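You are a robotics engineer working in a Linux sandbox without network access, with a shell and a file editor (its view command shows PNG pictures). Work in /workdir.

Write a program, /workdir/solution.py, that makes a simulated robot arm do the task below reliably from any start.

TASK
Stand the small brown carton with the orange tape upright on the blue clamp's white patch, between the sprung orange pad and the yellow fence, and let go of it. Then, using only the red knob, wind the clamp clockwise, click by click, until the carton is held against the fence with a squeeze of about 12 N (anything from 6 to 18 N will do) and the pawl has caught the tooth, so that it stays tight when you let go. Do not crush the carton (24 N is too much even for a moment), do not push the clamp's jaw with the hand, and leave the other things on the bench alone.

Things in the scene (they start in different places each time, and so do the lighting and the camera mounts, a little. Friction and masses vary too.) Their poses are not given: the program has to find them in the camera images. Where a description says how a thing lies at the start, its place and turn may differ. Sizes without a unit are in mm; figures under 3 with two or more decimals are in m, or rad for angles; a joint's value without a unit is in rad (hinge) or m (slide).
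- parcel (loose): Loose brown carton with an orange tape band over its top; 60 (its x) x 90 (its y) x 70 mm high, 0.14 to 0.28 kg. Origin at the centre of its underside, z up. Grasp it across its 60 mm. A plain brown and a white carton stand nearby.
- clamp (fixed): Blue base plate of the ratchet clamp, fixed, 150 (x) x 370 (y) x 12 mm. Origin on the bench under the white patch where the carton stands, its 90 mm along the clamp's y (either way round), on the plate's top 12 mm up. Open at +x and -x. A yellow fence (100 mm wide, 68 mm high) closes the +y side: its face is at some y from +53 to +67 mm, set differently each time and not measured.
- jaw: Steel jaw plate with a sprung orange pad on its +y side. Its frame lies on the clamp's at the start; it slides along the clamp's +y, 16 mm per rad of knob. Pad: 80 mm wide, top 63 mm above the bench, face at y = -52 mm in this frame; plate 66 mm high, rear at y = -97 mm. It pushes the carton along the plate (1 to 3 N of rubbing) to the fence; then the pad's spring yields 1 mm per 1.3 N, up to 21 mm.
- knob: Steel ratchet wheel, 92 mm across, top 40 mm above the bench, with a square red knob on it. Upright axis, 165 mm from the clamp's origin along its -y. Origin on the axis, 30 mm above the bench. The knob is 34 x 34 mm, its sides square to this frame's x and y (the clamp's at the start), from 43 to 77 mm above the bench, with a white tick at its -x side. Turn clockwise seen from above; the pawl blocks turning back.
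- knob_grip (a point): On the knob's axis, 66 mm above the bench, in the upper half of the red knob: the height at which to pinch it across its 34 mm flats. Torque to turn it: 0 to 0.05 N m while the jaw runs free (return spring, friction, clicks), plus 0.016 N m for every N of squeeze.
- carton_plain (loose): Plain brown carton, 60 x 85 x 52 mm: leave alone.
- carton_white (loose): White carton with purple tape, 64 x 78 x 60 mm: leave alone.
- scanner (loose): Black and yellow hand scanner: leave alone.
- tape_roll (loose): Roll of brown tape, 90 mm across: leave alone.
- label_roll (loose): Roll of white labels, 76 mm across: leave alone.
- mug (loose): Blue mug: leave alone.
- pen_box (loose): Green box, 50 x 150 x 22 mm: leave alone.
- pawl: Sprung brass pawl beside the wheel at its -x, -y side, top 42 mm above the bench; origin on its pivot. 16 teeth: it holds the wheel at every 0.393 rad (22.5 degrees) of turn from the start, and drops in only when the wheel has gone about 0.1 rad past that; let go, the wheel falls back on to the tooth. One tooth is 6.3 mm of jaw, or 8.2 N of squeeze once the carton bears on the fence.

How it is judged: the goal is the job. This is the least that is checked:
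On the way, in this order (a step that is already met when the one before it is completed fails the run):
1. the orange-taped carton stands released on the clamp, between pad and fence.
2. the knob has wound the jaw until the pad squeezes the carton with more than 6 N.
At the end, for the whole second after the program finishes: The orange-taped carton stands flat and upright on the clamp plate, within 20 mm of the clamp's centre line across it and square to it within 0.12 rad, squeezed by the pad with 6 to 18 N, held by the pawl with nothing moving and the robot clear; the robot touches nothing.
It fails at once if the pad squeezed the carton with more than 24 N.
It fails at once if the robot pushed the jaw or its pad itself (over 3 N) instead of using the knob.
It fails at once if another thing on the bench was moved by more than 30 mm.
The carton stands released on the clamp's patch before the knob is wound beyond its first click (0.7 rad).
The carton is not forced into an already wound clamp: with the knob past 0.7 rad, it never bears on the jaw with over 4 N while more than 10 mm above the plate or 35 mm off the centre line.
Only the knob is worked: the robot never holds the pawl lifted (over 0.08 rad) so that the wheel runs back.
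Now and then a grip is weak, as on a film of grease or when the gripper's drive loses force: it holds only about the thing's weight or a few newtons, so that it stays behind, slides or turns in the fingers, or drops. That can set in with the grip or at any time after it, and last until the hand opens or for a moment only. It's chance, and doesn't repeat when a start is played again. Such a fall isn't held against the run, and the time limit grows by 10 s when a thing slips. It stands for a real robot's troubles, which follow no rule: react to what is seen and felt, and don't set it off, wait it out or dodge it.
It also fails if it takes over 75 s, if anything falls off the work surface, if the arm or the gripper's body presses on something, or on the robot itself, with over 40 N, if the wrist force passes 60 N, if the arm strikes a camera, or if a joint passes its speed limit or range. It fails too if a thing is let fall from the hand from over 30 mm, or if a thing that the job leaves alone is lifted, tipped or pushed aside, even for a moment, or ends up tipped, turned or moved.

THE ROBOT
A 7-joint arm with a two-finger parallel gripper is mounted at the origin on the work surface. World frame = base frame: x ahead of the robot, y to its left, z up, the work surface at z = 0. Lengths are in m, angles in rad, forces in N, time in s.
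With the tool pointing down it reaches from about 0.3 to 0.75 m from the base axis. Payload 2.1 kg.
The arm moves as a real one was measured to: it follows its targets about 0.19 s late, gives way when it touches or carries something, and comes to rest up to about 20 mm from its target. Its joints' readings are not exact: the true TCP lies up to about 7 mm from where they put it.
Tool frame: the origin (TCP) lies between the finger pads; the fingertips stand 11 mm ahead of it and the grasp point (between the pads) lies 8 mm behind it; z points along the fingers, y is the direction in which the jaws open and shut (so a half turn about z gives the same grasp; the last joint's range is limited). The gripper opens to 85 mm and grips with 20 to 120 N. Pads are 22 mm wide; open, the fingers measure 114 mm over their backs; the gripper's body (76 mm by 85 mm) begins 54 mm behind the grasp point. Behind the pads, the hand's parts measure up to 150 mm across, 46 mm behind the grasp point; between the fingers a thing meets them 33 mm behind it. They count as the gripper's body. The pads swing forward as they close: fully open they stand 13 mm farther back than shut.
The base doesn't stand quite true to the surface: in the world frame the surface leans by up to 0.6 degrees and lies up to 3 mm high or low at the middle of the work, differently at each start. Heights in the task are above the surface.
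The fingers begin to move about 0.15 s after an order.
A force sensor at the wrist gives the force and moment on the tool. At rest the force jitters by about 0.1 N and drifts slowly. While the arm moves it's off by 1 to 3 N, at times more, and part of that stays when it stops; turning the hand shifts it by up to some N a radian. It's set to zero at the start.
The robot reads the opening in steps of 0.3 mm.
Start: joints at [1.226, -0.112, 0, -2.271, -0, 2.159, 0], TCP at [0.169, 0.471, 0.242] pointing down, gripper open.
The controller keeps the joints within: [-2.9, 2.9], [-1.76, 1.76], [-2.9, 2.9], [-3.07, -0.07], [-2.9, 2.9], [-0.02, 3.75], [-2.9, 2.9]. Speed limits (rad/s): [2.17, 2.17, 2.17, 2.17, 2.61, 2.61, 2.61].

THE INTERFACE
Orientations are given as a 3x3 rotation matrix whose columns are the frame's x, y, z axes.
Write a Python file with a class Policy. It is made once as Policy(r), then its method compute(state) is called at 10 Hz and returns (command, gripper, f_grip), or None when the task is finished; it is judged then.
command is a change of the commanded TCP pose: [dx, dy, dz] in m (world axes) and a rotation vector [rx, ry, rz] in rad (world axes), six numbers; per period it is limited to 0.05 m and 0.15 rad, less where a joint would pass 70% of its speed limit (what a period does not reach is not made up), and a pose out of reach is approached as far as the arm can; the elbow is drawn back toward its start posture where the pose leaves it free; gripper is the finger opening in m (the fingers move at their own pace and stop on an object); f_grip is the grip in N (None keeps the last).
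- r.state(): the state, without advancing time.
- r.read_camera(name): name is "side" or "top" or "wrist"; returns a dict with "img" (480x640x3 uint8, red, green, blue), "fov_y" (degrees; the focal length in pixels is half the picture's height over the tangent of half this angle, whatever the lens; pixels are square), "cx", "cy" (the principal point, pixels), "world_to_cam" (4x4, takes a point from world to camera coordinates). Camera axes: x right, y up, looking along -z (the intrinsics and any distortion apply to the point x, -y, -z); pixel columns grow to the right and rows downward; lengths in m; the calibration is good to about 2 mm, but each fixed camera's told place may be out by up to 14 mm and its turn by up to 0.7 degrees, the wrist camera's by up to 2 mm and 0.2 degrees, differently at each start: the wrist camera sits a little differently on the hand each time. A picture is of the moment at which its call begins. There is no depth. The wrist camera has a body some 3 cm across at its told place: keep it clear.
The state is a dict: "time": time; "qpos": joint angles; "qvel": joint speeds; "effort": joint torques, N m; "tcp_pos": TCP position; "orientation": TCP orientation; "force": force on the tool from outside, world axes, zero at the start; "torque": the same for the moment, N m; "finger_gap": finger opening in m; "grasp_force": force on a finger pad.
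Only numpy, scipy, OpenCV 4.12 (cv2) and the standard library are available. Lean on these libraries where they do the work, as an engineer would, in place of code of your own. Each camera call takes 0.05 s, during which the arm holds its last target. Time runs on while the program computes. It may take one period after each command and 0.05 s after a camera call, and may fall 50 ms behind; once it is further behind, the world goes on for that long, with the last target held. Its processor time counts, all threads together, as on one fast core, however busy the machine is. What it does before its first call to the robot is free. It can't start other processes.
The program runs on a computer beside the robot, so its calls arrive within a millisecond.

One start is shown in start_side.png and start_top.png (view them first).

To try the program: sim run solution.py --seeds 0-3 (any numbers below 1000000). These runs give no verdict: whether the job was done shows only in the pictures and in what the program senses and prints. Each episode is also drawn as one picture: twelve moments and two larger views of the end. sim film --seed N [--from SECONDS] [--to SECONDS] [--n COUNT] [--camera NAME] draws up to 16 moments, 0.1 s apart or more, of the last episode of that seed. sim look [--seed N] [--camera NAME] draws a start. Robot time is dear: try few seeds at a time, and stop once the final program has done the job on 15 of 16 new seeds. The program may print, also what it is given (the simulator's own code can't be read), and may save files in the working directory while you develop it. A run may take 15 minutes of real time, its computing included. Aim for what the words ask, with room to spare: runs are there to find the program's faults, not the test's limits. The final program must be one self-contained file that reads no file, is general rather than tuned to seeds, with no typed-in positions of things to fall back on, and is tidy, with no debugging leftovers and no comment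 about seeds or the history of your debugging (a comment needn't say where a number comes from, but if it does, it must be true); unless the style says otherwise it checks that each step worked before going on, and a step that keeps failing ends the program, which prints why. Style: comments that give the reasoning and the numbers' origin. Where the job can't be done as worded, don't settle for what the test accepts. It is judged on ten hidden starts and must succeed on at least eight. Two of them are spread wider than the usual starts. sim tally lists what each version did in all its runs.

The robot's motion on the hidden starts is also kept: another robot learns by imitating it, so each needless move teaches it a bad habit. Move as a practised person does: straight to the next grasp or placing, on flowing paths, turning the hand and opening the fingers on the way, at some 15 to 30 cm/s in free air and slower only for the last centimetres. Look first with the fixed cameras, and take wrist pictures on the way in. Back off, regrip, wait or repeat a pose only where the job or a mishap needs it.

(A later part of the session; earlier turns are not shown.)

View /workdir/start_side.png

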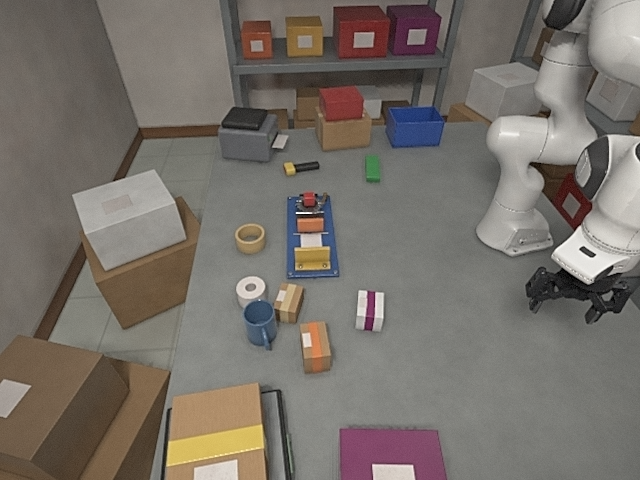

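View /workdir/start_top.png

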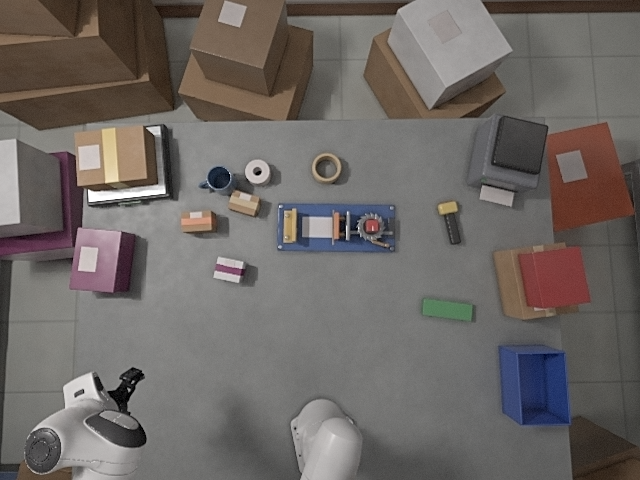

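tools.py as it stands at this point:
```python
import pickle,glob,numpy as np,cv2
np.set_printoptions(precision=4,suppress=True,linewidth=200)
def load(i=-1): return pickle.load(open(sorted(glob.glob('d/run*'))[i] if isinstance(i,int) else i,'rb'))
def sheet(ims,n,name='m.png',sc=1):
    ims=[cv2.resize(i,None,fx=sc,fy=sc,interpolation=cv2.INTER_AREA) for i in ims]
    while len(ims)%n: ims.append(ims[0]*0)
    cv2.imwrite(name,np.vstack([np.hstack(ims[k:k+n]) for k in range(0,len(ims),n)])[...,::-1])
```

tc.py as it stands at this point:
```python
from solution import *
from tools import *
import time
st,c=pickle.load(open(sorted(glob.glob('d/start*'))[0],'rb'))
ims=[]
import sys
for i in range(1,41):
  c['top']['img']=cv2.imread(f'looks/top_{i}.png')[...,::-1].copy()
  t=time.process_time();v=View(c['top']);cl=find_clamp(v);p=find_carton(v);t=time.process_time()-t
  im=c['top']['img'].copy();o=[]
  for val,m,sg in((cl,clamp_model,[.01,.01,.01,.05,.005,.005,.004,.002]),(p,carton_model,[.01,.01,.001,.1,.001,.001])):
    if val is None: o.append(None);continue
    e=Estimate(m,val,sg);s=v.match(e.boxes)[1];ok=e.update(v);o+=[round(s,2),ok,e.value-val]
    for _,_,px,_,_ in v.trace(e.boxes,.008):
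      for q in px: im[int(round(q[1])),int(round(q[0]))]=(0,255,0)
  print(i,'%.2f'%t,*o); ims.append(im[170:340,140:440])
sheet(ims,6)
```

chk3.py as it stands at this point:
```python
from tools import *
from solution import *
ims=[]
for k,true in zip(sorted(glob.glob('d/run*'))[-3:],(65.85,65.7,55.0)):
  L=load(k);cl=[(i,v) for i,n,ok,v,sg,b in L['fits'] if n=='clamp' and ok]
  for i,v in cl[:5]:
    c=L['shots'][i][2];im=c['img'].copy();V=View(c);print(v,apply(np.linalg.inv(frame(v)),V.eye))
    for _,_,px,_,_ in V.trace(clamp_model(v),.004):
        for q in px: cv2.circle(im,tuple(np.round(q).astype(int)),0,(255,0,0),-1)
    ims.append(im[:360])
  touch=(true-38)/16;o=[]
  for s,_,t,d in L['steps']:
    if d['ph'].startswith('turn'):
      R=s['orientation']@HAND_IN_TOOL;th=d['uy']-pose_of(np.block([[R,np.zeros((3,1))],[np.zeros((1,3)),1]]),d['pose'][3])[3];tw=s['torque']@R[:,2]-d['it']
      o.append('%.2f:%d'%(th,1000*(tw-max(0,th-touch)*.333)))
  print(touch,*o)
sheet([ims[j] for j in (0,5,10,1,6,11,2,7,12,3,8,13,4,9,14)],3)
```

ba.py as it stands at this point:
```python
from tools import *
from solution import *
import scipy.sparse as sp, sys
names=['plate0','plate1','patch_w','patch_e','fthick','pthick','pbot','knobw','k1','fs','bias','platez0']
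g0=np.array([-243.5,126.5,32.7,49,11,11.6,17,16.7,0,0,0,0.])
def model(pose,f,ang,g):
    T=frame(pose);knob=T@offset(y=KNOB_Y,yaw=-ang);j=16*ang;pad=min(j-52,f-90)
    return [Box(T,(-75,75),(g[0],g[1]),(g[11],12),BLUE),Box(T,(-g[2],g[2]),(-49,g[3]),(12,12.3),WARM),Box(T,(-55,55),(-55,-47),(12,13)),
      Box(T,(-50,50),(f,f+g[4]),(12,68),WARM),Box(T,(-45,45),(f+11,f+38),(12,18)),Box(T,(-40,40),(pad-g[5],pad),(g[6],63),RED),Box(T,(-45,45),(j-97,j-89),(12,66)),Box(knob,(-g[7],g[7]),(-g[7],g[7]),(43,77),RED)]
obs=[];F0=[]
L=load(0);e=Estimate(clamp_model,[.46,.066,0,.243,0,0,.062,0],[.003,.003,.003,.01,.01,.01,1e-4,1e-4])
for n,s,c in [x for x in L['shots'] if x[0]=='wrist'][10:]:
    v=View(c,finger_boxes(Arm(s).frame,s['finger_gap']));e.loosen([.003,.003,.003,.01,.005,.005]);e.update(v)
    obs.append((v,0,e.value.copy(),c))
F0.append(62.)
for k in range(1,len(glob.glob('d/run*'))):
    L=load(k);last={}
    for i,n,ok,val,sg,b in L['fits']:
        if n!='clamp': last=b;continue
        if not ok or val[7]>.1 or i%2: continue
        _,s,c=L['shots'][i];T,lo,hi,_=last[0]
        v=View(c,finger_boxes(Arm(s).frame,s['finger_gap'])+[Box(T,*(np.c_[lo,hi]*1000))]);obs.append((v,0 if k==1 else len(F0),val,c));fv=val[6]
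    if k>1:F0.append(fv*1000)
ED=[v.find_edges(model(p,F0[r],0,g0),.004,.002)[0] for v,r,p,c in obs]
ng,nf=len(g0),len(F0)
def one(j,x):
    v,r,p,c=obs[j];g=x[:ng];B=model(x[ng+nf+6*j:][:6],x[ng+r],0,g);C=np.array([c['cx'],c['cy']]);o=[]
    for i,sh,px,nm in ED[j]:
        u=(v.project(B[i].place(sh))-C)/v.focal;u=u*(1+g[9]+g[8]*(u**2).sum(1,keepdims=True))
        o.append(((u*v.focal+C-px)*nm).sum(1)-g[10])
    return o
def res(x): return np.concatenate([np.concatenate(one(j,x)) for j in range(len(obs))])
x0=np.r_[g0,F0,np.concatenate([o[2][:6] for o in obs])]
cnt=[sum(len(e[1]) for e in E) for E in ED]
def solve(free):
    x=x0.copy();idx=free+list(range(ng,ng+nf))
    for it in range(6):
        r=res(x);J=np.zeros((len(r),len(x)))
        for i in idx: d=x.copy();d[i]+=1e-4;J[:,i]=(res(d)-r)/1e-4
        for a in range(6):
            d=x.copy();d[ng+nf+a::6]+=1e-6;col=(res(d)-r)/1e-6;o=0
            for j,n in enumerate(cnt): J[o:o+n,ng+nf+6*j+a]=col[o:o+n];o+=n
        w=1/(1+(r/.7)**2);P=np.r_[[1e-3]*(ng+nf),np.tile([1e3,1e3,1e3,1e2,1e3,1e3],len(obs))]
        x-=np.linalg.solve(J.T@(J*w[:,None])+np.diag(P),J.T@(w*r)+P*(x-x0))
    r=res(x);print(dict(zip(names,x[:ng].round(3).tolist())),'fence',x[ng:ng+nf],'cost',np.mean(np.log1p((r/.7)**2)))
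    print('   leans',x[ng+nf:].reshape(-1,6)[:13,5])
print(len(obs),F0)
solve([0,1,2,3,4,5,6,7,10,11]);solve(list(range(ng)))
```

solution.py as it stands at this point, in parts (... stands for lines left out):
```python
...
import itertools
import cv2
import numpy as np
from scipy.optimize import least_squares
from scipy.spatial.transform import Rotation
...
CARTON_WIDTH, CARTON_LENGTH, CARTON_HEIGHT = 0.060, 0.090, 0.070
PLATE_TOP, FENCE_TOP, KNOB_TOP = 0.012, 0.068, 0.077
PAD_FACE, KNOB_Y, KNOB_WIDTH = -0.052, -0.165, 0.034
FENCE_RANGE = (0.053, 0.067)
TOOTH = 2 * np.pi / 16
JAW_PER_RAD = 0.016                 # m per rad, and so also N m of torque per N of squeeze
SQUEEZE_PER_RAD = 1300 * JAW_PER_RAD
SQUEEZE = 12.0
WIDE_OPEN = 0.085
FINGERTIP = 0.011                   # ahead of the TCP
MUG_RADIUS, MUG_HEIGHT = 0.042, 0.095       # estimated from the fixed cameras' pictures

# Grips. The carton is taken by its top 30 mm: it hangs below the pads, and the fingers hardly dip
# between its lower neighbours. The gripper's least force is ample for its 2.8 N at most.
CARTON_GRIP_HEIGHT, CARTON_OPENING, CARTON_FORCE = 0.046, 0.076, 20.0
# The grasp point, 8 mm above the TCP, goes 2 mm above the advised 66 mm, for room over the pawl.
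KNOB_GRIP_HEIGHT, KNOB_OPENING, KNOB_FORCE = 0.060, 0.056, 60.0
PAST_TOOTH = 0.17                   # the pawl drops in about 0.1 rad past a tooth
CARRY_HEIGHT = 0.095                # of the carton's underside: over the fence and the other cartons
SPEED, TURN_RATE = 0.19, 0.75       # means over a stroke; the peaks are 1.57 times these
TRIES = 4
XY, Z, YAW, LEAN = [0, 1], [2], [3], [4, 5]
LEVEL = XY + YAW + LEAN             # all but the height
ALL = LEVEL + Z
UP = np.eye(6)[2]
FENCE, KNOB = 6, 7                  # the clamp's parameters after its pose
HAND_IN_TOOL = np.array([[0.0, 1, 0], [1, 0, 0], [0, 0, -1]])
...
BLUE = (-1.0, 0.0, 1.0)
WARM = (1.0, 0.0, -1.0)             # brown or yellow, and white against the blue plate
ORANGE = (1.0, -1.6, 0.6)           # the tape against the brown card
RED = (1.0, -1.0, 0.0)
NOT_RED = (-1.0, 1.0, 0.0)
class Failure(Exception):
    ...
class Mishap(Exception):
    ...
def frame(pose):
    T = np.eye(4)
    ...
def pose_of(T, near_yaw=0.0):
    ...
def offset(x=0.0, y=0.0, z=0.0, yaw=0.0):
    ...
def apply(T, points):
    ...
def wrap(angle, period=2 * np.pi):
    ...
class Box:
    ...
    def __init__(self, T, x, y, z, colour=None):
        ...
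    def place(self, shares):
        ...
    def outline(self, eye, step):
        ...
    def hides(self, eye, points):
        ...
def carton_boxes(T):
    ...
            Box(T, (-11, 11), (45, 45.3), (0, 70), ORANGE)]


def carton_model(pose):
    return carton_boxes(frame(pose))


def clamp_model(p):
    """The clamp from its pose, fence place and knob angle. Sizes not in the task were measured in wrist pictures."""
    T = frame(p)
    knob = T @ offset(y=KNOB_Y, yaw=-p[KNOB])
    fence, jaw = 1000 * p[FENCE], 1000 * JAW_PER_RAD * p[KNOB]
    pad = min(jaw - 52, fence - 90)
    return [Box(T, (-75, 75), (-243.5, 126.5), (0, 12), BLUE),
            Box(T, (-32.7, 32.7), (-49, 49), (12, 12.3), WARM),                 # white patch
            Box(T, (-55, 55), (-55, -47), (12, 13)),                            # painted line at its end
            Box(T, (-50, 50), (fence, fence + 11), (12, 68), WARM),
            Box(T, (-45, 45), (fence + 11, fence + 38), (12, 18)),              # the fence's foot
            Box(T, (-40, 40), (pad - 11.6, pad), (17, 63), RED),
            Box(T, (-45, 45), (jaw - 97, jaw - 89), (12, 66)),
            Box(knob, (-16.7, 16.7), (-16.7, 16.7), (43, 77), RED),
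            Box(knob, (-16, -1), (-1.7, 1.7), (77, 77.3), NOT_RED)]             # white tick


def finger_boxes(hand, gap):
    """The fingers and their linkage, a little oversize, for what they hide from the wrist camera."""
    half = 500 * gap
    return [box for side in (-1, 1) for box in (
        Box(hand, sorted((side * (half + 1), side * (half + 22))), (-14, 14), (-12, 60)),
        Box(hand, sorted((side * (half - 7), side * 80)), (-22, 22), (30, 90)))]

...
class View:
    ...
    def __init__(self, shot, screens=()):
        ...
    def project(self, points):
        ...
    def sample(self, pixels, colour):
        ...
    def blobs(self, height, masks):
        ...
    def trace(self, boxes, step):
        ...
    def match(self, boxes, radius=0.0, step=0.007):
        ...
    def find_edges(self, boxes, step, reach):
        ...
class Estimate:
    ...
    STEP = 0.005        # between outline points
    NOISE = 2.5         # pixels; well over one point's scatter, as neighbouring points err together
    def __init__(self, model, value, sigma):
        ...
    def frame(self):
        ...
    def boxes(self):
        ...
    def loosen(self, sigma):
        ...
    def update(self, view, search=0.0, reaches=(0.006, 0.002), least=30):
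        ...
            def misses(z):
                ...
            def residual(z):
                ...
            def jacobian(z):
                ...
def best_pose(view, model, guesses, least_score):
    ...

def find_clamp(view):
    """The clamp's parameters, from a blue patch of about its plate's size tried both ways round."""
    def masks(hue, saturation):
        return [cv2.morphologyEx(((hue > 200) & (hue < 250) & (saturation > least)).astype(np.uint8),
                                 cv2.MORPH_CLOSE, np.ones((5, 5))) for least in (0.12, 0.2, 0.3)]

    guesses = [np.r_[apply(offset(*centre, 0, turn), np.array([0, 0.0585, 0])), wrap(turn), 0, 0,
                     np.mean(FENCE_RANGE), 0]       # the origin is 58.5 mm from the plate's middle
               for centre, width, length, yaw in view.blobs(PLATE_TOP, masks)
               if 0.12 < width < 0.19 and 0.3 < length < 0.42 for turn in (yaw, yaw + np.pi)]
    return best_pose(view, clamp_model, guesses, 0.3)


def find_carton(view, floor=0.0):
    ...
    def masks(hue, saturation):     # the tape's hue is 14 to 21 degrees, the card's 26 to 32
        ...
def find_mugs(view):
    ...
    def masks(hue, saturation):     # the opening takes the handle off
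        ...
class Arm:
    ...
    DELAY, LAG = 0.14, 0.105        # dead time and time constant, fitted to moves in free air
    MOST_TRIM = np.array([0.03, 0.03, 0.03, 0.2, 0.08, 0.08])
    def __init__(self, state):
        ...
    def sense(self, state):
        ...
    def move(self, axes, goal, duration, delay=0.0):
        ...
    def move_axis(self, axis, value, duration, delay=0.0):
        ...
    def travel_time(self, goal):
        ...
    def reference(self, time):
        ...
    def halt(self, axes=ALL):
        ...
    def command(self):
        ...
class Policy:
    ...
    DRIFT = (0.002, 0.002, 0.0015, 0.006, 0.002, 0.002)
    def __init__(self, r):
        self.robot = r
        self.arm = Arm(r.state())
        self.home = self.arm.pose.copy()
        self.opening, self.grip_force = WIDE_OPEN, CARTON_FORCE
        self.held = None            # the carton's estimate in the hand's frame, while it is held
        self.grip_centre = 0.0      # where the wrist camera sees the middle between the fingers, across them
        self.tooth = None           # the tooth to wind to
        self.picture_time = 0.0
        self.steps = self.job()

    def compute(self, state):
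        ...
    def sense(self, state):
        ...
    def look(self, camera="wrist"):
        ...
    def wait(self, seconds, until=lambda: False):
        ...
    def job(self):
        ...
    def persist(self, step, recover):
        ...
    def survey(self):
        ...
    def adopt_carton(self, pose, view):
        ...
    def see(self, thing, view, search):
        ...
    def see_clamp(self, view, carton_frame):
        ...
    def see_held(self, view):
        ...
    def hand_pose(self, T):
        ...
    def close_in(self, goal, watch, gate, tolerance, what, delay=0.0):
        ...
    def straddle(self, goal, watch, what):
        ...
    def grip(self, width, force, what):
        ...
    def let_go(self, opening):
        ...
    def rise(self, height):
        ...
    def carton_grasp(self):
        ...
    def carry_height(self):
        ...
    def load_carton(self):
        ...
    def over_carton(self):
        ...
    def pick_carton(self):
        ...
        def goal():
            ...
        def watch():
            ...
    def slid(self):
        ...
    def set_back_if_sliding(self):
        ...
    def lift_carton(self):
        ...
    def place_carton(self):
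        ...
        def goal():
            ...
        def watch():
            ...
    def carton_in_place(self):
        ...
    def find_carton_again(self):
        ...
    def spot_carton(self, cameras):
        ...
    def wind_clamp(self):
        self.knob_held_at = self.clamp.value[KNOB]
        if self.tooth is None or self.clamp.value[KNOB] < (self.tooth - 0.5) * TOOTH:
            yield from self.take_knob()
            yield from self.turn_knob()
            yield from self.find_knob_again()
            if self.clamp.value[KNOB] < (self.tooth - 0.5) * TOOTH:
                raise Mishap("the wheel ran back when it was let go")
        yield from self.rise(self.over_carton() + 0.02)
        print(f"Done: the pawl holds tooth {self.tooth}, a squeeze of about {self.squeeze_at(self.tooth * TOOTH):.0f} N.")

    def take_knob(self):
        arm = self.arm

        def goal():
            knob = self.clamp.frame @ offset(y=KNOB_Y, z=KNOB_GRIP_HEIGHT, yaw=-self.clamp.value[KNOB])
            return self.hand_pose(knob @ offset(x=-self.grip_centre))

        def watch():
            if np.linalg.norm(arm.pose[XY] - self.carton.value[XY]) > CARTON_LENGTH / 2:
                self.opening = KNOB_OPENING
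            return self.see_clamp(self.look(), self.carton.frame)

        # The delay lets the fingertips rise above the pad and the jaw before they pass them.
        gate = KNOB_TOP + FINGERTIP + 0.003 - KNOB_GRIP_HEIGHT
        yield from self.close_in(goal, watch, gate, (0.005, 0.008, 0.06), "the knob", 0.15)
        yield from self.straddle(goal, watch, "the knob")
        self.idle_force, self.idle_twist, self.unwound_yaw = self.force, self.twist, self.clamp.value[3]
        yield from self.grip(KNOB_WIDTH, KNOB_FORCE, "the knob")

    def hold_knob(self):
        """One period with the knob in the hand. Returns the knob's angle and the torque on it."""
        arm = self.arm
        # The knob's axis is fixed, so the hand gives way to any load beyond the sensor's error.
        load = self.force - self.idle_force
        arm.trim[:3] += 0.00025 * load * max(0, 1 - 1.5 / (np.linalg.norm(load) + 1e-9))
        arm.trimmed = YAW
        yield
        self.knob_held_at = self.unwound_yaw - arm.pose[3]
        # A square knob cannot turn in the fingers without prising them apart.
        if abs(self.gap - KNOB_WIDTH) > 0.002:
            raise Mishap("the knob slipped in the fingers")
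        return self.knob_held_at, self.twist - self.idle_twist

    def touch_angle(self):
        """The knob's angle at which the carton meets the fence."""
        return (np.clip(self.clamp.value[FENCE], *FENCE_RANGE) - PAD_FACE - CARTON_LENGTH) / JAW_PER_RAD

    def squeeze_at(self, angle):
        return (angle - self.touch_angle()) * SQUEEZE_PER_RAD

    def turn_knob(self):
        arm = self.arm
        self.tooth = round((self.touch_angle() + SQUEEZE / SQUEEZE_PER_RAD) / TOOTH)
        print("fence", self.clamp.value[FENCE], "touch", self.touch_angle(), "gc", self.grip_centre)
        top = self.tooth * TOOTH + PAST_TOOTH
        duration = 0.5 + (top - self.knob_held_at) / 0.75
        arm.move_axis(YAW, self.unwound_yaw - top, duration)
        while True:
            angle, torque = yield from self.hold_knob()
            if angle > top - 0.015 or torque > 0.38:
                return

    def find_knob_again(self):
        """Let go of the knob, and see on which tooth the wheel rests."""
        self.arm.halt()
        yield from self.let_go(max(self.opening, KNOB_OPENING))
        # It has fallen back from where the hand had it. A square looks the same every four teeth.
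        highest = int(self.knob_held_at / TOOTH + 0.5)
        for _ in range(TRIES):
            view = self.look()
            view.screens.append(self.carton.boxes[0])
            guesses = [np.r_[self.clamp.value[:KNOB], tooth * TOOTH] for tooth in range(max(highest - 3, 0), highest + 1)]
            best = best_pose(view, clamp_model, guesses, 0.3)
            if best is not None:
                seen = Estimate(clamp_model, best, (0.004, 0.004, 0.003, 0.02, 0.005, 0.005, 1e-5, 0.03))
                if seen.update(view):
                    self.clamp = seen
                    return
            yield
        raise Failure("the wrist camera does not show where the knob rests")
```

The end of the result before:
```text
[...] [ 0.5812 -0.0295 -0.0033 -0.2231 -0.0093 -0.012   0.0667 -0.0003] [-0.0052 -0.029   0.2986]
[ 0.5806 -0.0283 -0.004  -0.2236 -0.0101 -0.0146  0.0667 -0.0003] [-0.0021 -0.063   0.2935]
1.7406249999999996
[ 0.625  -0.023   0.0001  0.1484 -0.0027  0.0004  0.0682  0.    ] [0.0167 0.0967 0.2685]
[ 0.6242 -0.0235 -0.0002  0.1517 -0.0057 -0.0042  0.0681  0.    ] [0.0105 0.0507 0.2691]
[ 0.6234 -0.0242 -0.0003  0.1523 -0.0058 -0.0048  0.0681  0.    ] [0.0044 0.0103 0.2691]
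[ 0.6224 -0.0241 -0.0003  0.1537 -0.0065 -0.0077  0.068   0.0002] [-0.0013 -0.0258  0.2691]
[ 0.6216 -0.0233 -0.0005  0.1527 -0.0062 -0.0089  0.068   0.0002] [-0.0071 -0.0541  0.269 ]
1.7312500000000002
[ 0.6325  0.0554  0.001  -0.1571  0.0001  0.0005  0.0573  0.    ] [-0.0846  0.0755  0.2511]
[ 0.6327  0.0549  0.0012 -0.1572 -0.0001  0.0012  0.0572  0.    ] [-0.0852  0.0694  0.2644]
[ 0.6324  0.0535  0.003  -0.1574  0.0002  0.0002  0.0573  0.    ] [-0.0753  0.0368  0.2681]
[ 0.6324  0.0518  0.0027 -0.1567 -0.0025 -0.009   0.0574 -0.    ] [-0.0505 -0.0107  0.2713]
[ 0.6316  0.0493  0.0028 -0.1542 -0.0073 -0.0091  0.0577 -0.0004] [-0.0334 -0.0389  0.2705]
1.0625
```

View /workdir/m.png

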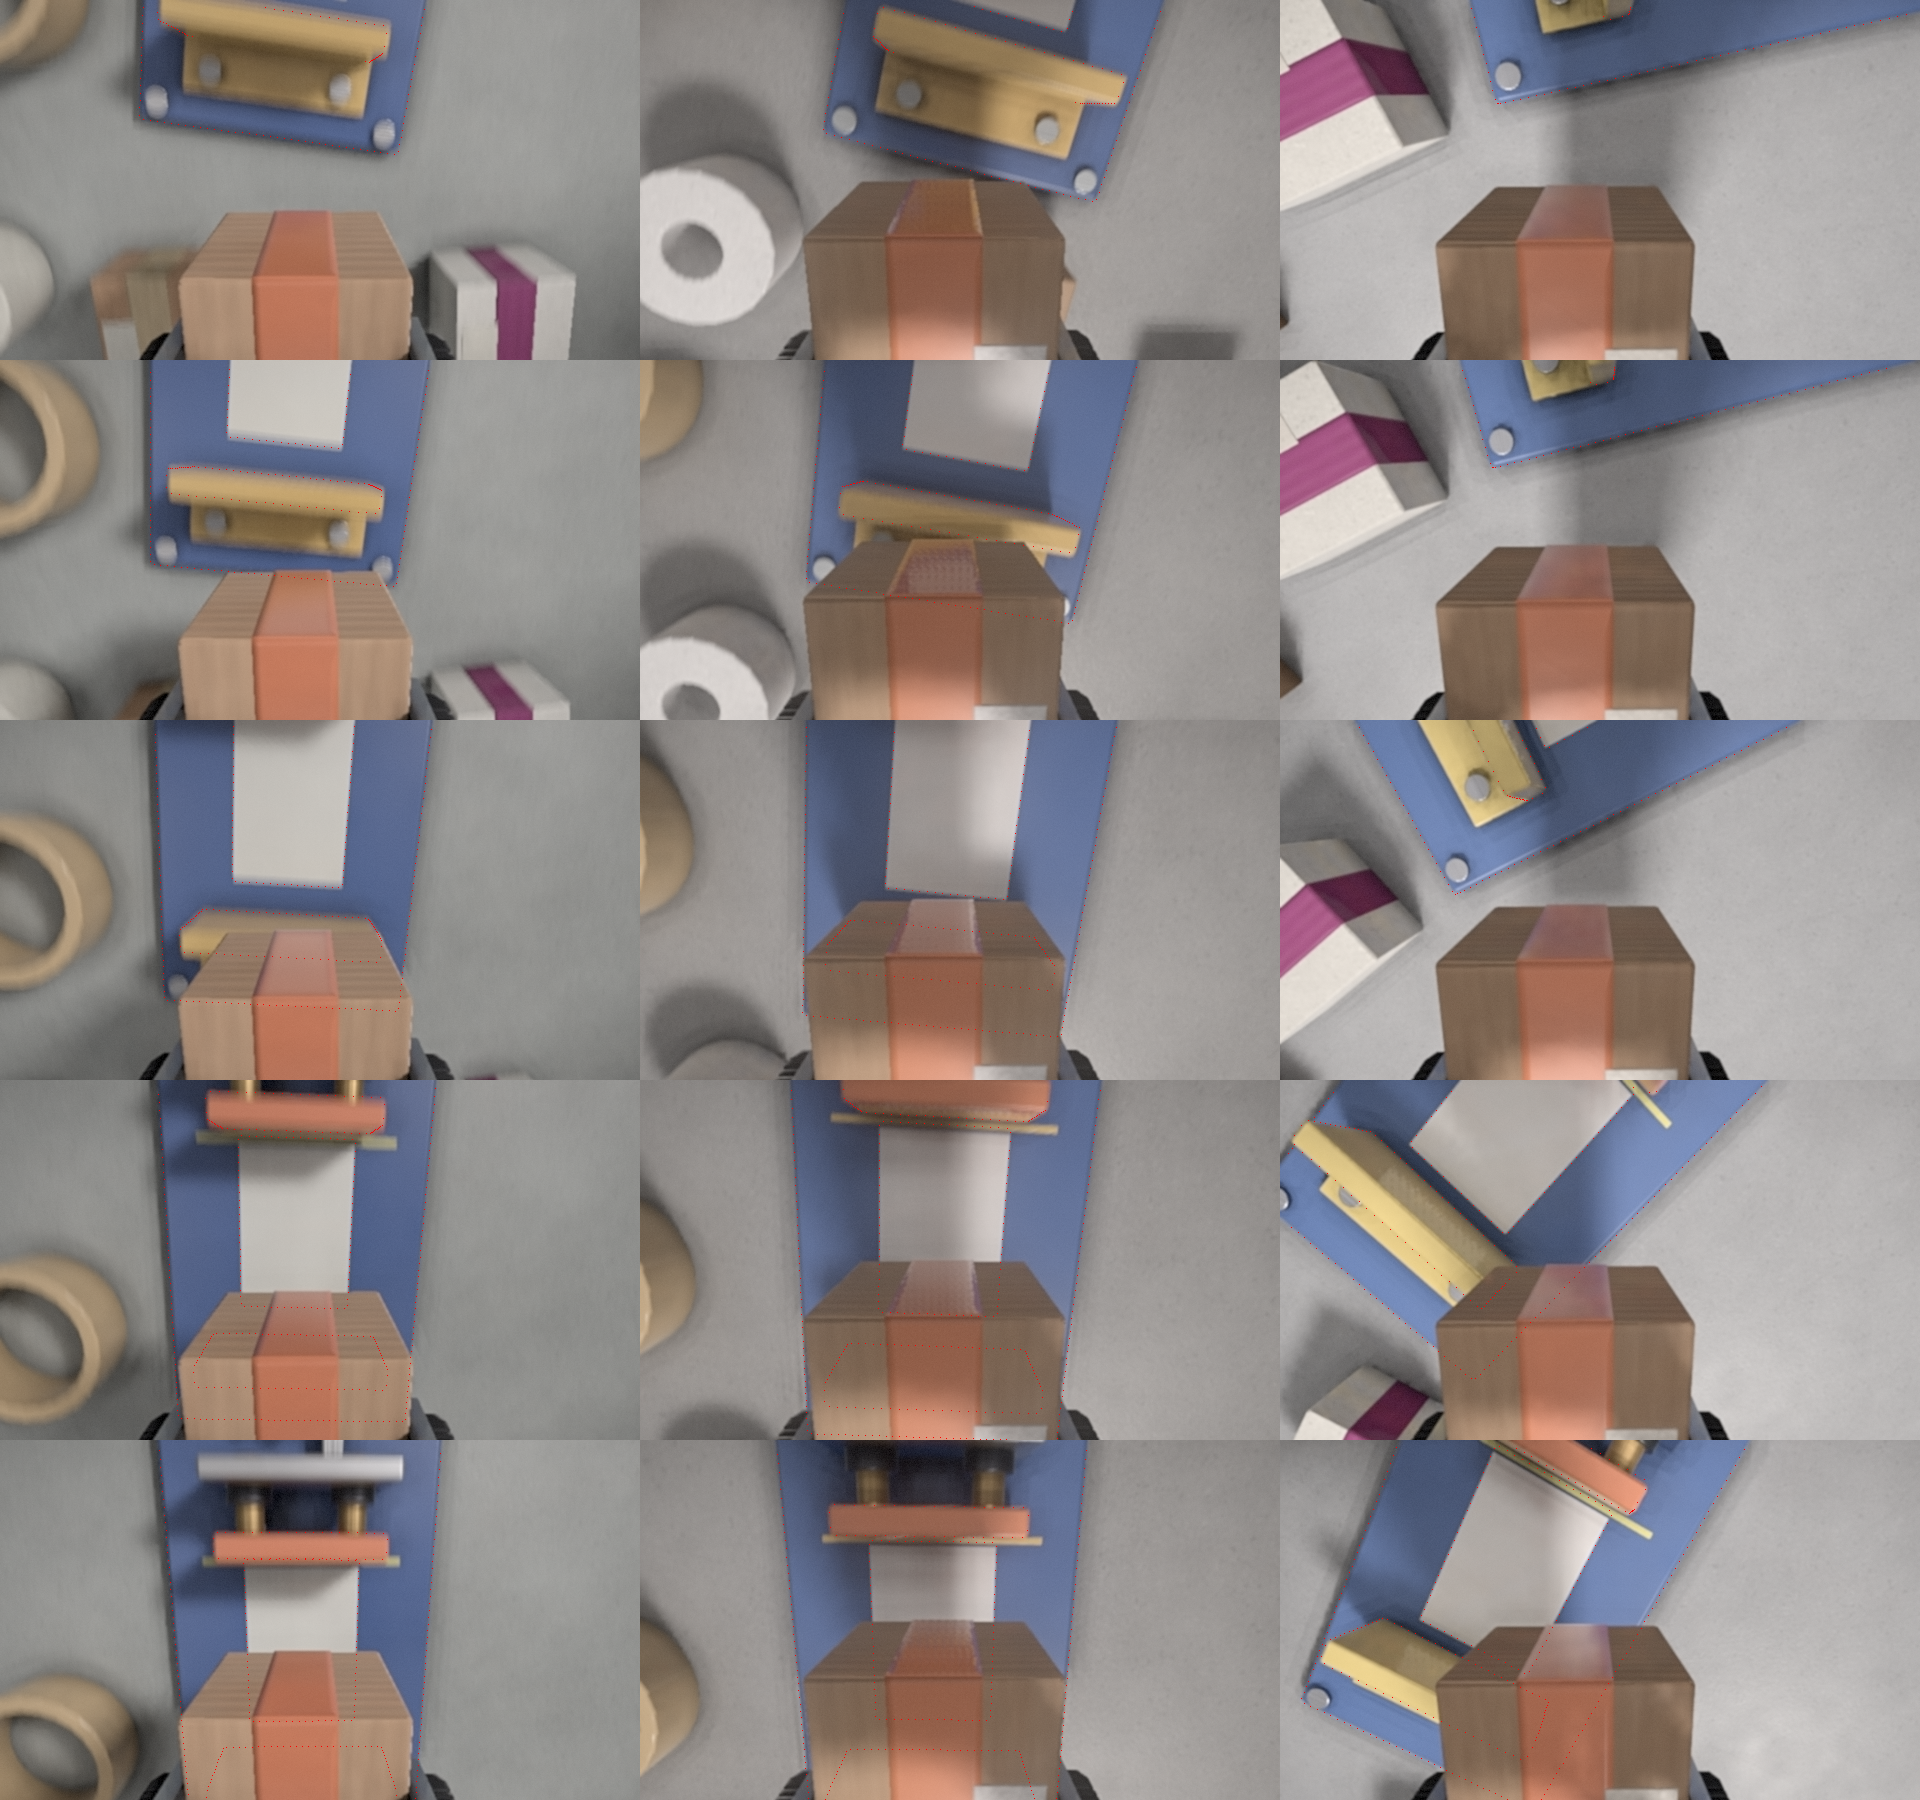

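```bash
cd /workdir; sed -i "s/d\['ph'\].startswith('turn')/'turn_knob' in d['ph']/" chk3.py; python3 chk3.py | grep :; cat > chk4.py <<'E'
from tools import *
from solution import *
ims=[]
def rect(c,T,z,res=.00025):
    A=T@np.array([[res,0,-.08],[0,-res,.135],[0,0,z],[0,0,1]])
    return cv2.warpPerspective(c['img'],View(c).P@A,(640,420),flags=cv2.INTER_CUBIC|cv2.WARP_INVERSE_MAP)
for k,js in zip(sorted(glob.glob('d/run*'))[-3:],((0,1,2),(0,1,2),(2,3,4))):
  L=load(k);cl=[(i,v) for i,n,ok,v,sg,b in L['fits'] if n=='clamp' and ok]
  for j in js:
    i,v=cl[j];c=L['shots'][i][2];im=rect(c,frame(v),.012)
    for y in (49,v[6]*1000,126.5): r=int(round((135-y)*4));im[r,::3]=(255,0,0)
    ims.append(im)
sheet(ims,3)
E
python3 chk4.py
```

View /workdir/m.png

```text
1.7406249999999996 -0.00:34 -0.00:49 -0.00:81 0.00:69 0.02:80 0.04:86 0.07:88 0.11:83 0.15:96 0.20:96 0.26:88 0.33:82 0.40:76 0.47:84 0.56:97 0.64:84 0.74:71 0.83:61 0.93:77 1.03:83 1.13:80 1.24:73 1.34:91 1.44:81 1.54:77 1.64:72 1.74:89 1.83:58 1.92:46 2.00:37 2.08:36 2.15:52 2.22:38 2.29:43 2.34:40 2.39:31 2.43:26 2.47:33 2.49:44
1.7312500000000002 -0.01:38 -0.01:43 -0.01:50 -0.01:75 -0.00:100 0.02:103 0.06:96 0.10:95 0.15:99 0.20:104 0.26:91 0.32:90 0.40:94 0.48:86 0.56:112 0.65:117 0.74:113 0.83:103 0.93:132 1.03:117 1.13:117 1.24:115 1.34:132 1.44:135 1.54:123 1.64:111 1.74:123 1.83:98 1.92:83 2.00:85 2.08:73 2.15:80 2.22:81 2.29:77 2.34:69 2.39:68 2.43:62 2.47:61 2.50:81
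1.0625 -0.02:36 -0.02:35 -0.01:76 -0.00:100 0.01:102 0.04:110 0.08:111 0.12:114 0.17:119 0.23:101 0.29:98 0.36:90 0.44:90 0.52:112 0.61:88 0.71:87 0.80:77 0.90:105 1.00:83 1.10:82 1.20:67 1.30:91 1.39:82 1.48:86 1.57:73 1.66:60 1.74:81 1.81:62 1.88:58 1.94:64 1.99:61 2.04:49
```

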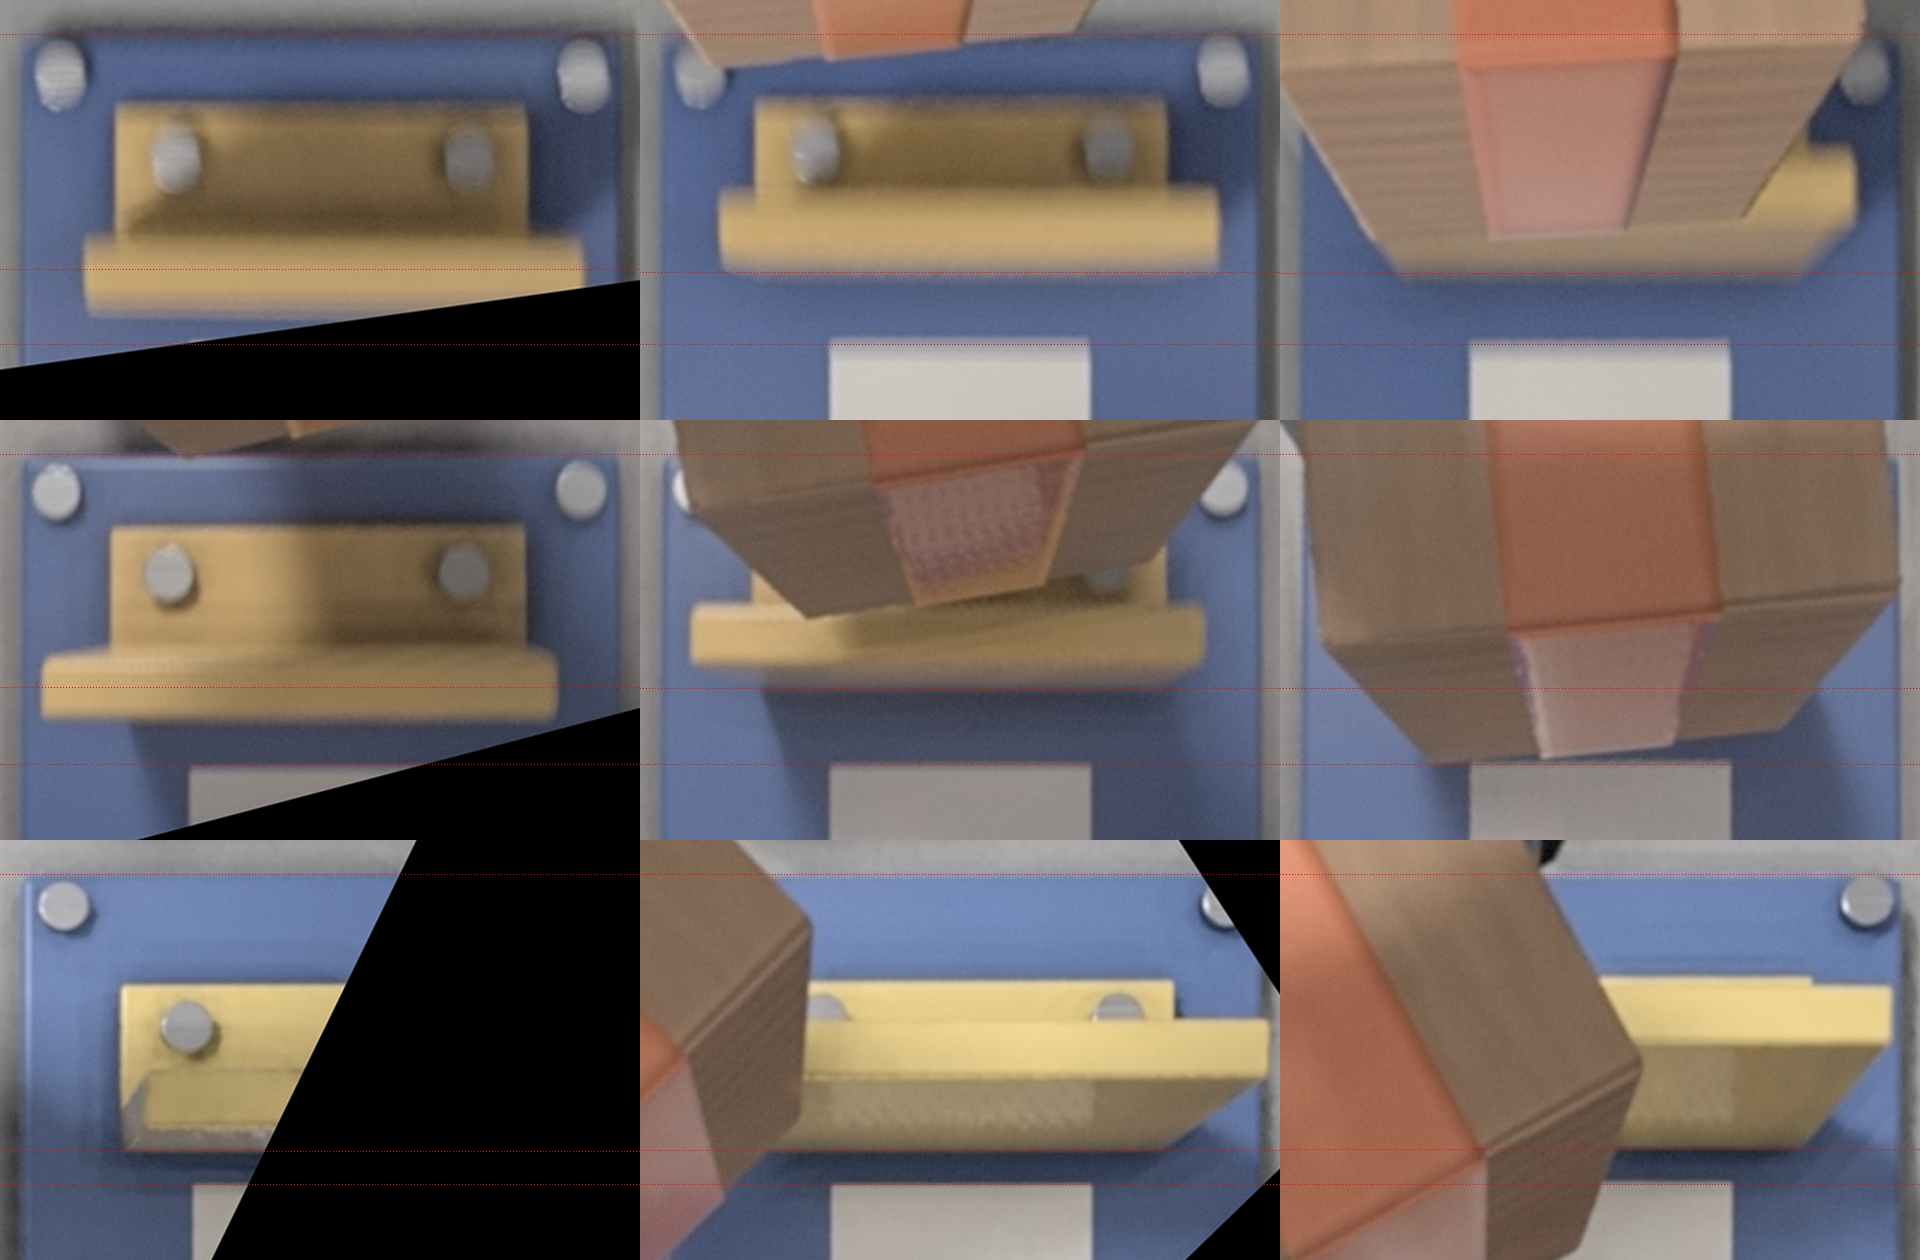

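```bash
cd /workdir; cat > ba3.py <<'E'
s=open('ba.py').read()
s=s.replace("'platez0']","'platez0','ffront','footb','footz','footw']").replace("0,0,0,0.])","0,0,0,0.,2,43.5,17,50])").replace("49,11,11.6","49,13,11.6")
s=s.replace("Box(T,(-50,50),(f,f+g[4]),(12,68),WARM),Box(T,(-45,45),(f+11,f+38),(12,18)),","Box(T,(-50,50),(f+g[12],f+g[4]),(67.7,68),WARM),Box(T,(-50,50),(f+2,f+13),(12,67.5)),Box(T,(-g[15],g[15]),(f+13,f+g[13]),(12,g[14]),WARM),")
s=s.replace("val[7]>.1 or i%2","val[7]>.1 or (i%2 and sg[1]<.0002) or L['shots'][i][1]['time']>12")
s=s.replace("ED=[","F0=[f-1.9 for f in F0[:3]]+[65.85,65.7,55.0]\nED=[").replace("range(ng,ng+nf))\n","range(ng,ng+3))\n")
s=s[:s.index("solve([0,1,2,3,4,5,6,7,10")]+"solve([0,1,2,3,4,5,6,7,12,13,14,15]);solve([1,3,4,12,13,14,15])"
exec(s)
E
python3 ba3.py
```

```text
167 [60.1, np.float64(63.76105827922401), np.float64(58.85488952499974), 65.85, 65.7, 55.0]
{'plate0': -245.896, 'plate1': 127.096, 'patch_w': 32.717, 'patch_e': 49.627, 'fthick': 14.664, 'pthick': 11.486, 'pbot': 16.635, 'knobw': 16.46, 'k1': 0.0, 'fs': 0.0, 'bias': 0.0, 'platez0': 0.0, 'ffront': 3.019, 'footb': 43.116, 'footz': 18.459, 'footw': 50.579} fence [58.7957 63.2666 57.9024 65.85   65.7    55.    ] cost 0.4814732904613901
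   leans [-0.0005 -0.007  -0.0082 -0.0117 -0.0176 -0.0177 -0.0149 -0.014  -0.0154 -0.015  -0.0099 -0.0074 -0.0179]
{'plate0': -243.5, 'plate1': 127.098, 'patch_w': 32.7, 'patch_e': 49.602, 'fthick': 14.616, 'pthick': 11.6, 'pbot': 17.0, 'knobw': 16.7, 'k1': 0.0, 'fs': 0.0, 'bias': 0.0, 'platez0': 0.0, 'ffront': 2.969, 'footb': 43.101, 'footz': 18.465, 'footw': 50.579} fence [58.7972 63.2704 57.904  65.85   65.7    55.    ] cost 0.5691516009133234
   leans [-0.0013 -0.0076 -0.0088 -0.012  -0.0183 -0.0184 -0.0156 -0.0147 -0.0157 -0.0149 -0.009  -0.0093 -0.0225]
```

```bash
cd /workdir; python3 - <<'E'
s=open('solution.py').read()
def rep(a,b):
    global s
    assert s.count(a)==1,(a,s.count(a)); s=s.replace(a,b)
a=s.index("def clamp_model"); b=s.index("            Box(T, (-45, 45), (jaw - 97")
s=s[:a]+'''def clamp_model(p):
    """The clamp from its pose, fence place and knob angle.

    The sizes are as they appear in wrist pictures, fitted to many. The fence's face mirrors the blue
    plate, so the fence is placed by its top and its foot. Their offsets from the fence's place were
    fitted on clamps whose spring compression was measured after winding.
    """
    T = frame(p)
    knob = T @ offset(y=KNOB_Y, yaw=-p[KNOB])
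    fence, jaw = 1000 * p[FENCE], 1000 * JAW_PER_RAD * p[KNOB]
    pad = min(jaw - 52, fence - 90)
    return [Box(T, (-75, 75), (-245.9, 127.1), (0, 12), BLUE),
            Box(T, (-32.7, 32.7), (-49, 49.6), (12, 12.3), WARM),               # white patch
            Box(T, (-55, 55), (-55, -47), (12, 13)),                            # painted line at its end
            Box(T, (-50, 50), (fence + 3, fence + 14.6), (67.7, 68), WARM),     # the fence's top,
            Box(T, (-50, 50), (fence + 2, fence + 14.6), (12, 67.5)),           # body
            Box(T, (-50.6, 50.6), (fence + 13, fence + 43.1), (12, 18.5), WARM),    # and foot
            Box(T, (-40, 40), (pad - 11.5, pad), (16.6, 63), RED),
'''+s[b:]
s=s.replace("(-16.7, 16.7), (-16.7, 16.7)","(-16.5, 16.5), (-16.5, 16.5)")
rep("np.array([0, 0.0585, 0])","np.array([0, 0.06, 0])");rep("58.5 mm from","60 mm from")
a=s.index("    def hold_knob"); b=s.index("    def find_knob_again")
s=s[:a]+'''    def touch_angle(self):
        """The knob's angle at which the carton meets the fence, from the fence as seen and the torque as felt."""
        seen = (np.clip(self.clamp.value[FENCE], *FENCE_RANGE) - PAD_FACE - CARTON_LENGTH) / JAW_PER_RAD
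        angle, squeeze = self.felt_squeeze(seen)
        bearing = (squeeze > 5) & (angle > seen - TOOTH)
        if not bearing.any():
            return seen
        felt = np.median(angle[bearing] - squeeze[bearing] / SQUEEZE_PER_RAD)
        # Both are good to about 1 N once the torque has been read a few times.
        return seen + (felt - seen) * bearing.sum() / (bearing.sum() + 4)
'''+s[b:]
s=s[:s.index("    def touch_angle")]+'''    def seen_touch(self):
        """The knob's angle at which the carton meets the fence, by where the fence was seen."""
        return (np.clip(self.clamp.value[FENCE], *FENCE_RANGE) - PAD_FACE - CARTON_LENGTH) / JAW_PER_RAD

    def felt_squeeze(self):
        """The angles read from about the touch on, and the squeeze that the torque tells at each.

        The torque reading has an offset of its own while the knob is gripped, so it is taken relative
        to the stretch before the touch, when the pad bears only the carton's rubbing (1 to 3 N).
        """
        angle, torque = np.reshape(self.readings, (-1, 2)).T
        late = angle > self.seen_touch() - 0.05
        sliding = ~late & (angle > self.seen_touch() - 0.05 - 1.5 * TOOTH)
        if not sliding.any():
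            return angle[:0], torque[:0]
        return angle[late], (torque[late] - np.median(torque[sliding])) / JAW_PER_RAD + 2.0

    def touch(self):
        """The angle of the touch by sight and feel together; feel counts for more with every reading."""
        angle, squeeze = self.felt_squeeze()
        felt = (angle - squeeze / SQUEEZE_PER_RAD)[squeeze > 5]
        if len(felt) == 0:
            return self.seen_touch()
        return self.seen_touch() + (np.median(felt) - self.seen_touch()) * len(felt) / (len(felt) + 4)

    def turn_knob(self):
        """Wind on through the clicks, slowing toward just past the tooth that gives nearest to 12 N."""
        arm, rate, end = self.arm, 0.0, self.arm.time + 10.0
        arm.trimmed = YAW
        while arm.time < end:
            ordered = self.unwound_yaw - arm.goal[3]
            # A tooth can no longer be chosen once the hand is bound for the click after it.
            self.tooth = max(round((self.touch() + SQUEEZE / SQUEEZE_PER_RAD) / TOOTH), int(ordered / TOOTH))
            top = self.tooth * TOOTH + PAST_TOOTH
            left = max(top - ordered, 0)
            rate = min(rate + 0.2, 0.9, np.sqrt(1.6 * left), left / 0.1)
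            arm.move_axis(YAW, arm.goal[3] - 0.1 * rate, 0.1)
            # The knob's axis is fixed, so the hand gives way to any load beyond the sensor's error.
            load = self.force - self.idle_force
            arm.trim[:3] += 0.00025 * load * max(0, 1 - 1.5 / (np.linalg.norm(load) + 1e-9))
            yield
            self.knob_angle = self.unwound_yaw - arm.pose[3]
            # A square knob cannot turn in the fingers without prising them apart.
            if abs(self.gap - self.knob_gap) > 0.001:
                raise Mishap("the knob slipped in the fingers")
            self.readings.append((self.knob_angle, self.twist - self.idle_twist))
            squeeze = self.felt_squeeze()[1][-2:]
            if len(squeeze) and squeeze.mean() > MOST_SQUEEZE:
                self.tooth = int((self.knob_angle - PAST_TOOTH) / TOOTH)    # enough: settle for the last click
                return
            if self.readings[-1][1] > MOST_TORQUE:
                raise Failure("the knob is far too stiff before the carton can have met the fence")
            if self.knob_angle > top - 0.015:
                if len(squeeze) and squeeze.mean() < 5:
                    raise Failure("no squeeze is felt where the carton should bear on the fence")
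                return
        raise Mishap("the knob does not turn")

'''+s[s.index("    def find_knob_again"):]
s=s.replace("knob_held_at","knob_angle")
rep("        self.knob_angle = self.clamp.value[KNOB]\n","")
rep("        yield from self.grip(KNOB_WIDTH, KNOB_FORCE, \"the knob\")\n","        yield from self.grip(KNOB_WIDTH, KNOB_FORCE, \"the knob\")\n        yield\n        self.knob_gap = self.gap\n")
rep("        self.tooth = None           # the tooth to wind to\n","        self.tooth = None           # the tooth to wind to\n        self.knob_angle = 0.0       # as the hand last had it\n        self.readings = []          # (angle, torque) while winding\n")
rep('''        print(f"Done: the pawl holds tooth {self.tooth}, a squeeze of about {self.squeeze_at(self.tooth * TOOTH):.0f} N.")''','''        tooth = round(self.clamp.value[KNOB] / TOOTH)
        print(f"Done: the pawl holds tooth {tooth}, a squeeze of about "
              f"{(tooth * TOOTH - self.touch()) * SQUEEZE_PER_RAD:.1f} N.")''')
rep("SQUEEZE = 12.0\n","SQUEEZE = 12.0\nMOST_SQUEEZE = 21.5                 # 24 N crushes, and the hand takes a moment to stop\nMOST_TORQUE = 0.55                  # the torque at 24 N, the free torque and the reading's offset together\n")
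s=s.replace("the knob is far too stiff before the carton can have met the fence","the knob is far too stiff")
open('solution.py','w').write(s)
E
cat > replay.py <<'E'
from tools import *
from solution import *
for k in sorted(glob.glob('d/run*'))[1:]:
    L=load(k);e=None;o=[]
    for i,n,ok,val,sg,b in L['fits']:
        if n!='clamp': last=b;continue
        if val[7]>.1: break
        _,s,c=L['shots'][i];T,lo,hi,_=last[0]
        v=View(c,finger_boxes(Arm(s).frame,s['finger_gap'])+[Box(T,*(np.c_[lo,hi]*1000))])
        if e is None: e=Estimate(clamp_model,np.r_[val[:2]+.005,0,val[3],0,0,.06,0],(0.015, 0.015, 0.005, 0.03, 0.008, 0.008, 0.005, 0.005))
        if e.fits: e.loosen(Policy.DRIFT);r=e.update(v)
        else: r=e.update(v,.02,least=55)
        o.append('%.1f'%(e.value[6]*1000) if r else 'x')
    print(k,*o[:12],'...',o[-1],o.count('x'))
E
python3 replay.py; python3 tc.py | awk '{print $1,$3,$4,$(NF-7),$(NF-6)}' | tr '\n' ';'
```

```text
d/run_1799217578611.pkl 58.4 58.2 58.2 58.5 58.5 58.6 58.6 58.6 58.6 58.6 58.6 58.6 ... 58.6 0
d/run_1799218290932.pkl 62.2 62.6 62.6 62.5 62.4 62.4 62.4 62.4 62.4 62.4 62.4 62.4 ... 62.4 0
d/run_1799218290933.pkl 57.6 58.0 57.9 57.9 57.9 57.9 57.9 57.9 57.9 58.0 58.0 58.0 ... 58.0 0
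d/run_1799218577215_3a6b.pkl 66.4 66.1 66.0 66.0 66.0 66.0 65.9 65.9 65.9 65.9 65.9 65.9 ... 65.9 0
d/run_1799218577215_7d91.pkl 65.2 65.4 65.5 65.5 65.5 65.5 65.5 65.5 65.5 65.5 65.5 65.5 ... 65.5 0
d/run_1799218577215_da2b.pkl 55.1 55.1 55.1 55.0 54.8 54.9 54.8 54.8 54.8 54.8 54.8 54.8 ... 54.8 0
1 0.79 True True [-0.0016;2 0.71 True True [-0.0004;3 0.72 True True [-0.0012;4 0.75 True [ 0.0013;5 0.76 True [ 0.0011;6 0.62 True True [-0.0001;7 0.72 True [ 0.0001;8 0.75 True [ 0.0002;9 0.75 True True [-0.0003;10 0.74 True [ 0.001;11 0.78 True True [-0.;12 0.7 True True [-0.0015;13 0.67 True True [-0.0019;14 0.75 True [ 0.0001;15 0.69 True True [-0.001;16 0.76 True True [-0.0003;17 0.71 True True [-0.0014;18 0.7 True [ 0.0003;19 0.73 True [ 0.0002;20 0.7 True True [-0.0001;21 0.69 True True [-0.001;22 0.72 True True [-0.0007;23 0.74 True True [-0.0009;24 0.71 True True [-0.0003;25 0.71 True [ 0.0026;26 0.71 True True [-0.001;27 0.75 True [ 0.0017;28 0.74 True [ 0.0006;29 0.75 True [ 0.001;30 0.73 True [ 0.0013;31 0.73 True [ 0.0007;32 0.73 True [ 0.0002;33 0.74 True [ 0.0003;34 0.69 True True [-0.0004;35 0.68 True True [-0.0001;36 0.74 True True [-0.0012;37 0.69 True 0.74 True;38 0.75 True [ 0.0004;39 0.72 True [ 0.0005;40 0.68 True [ 0.0011;
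```

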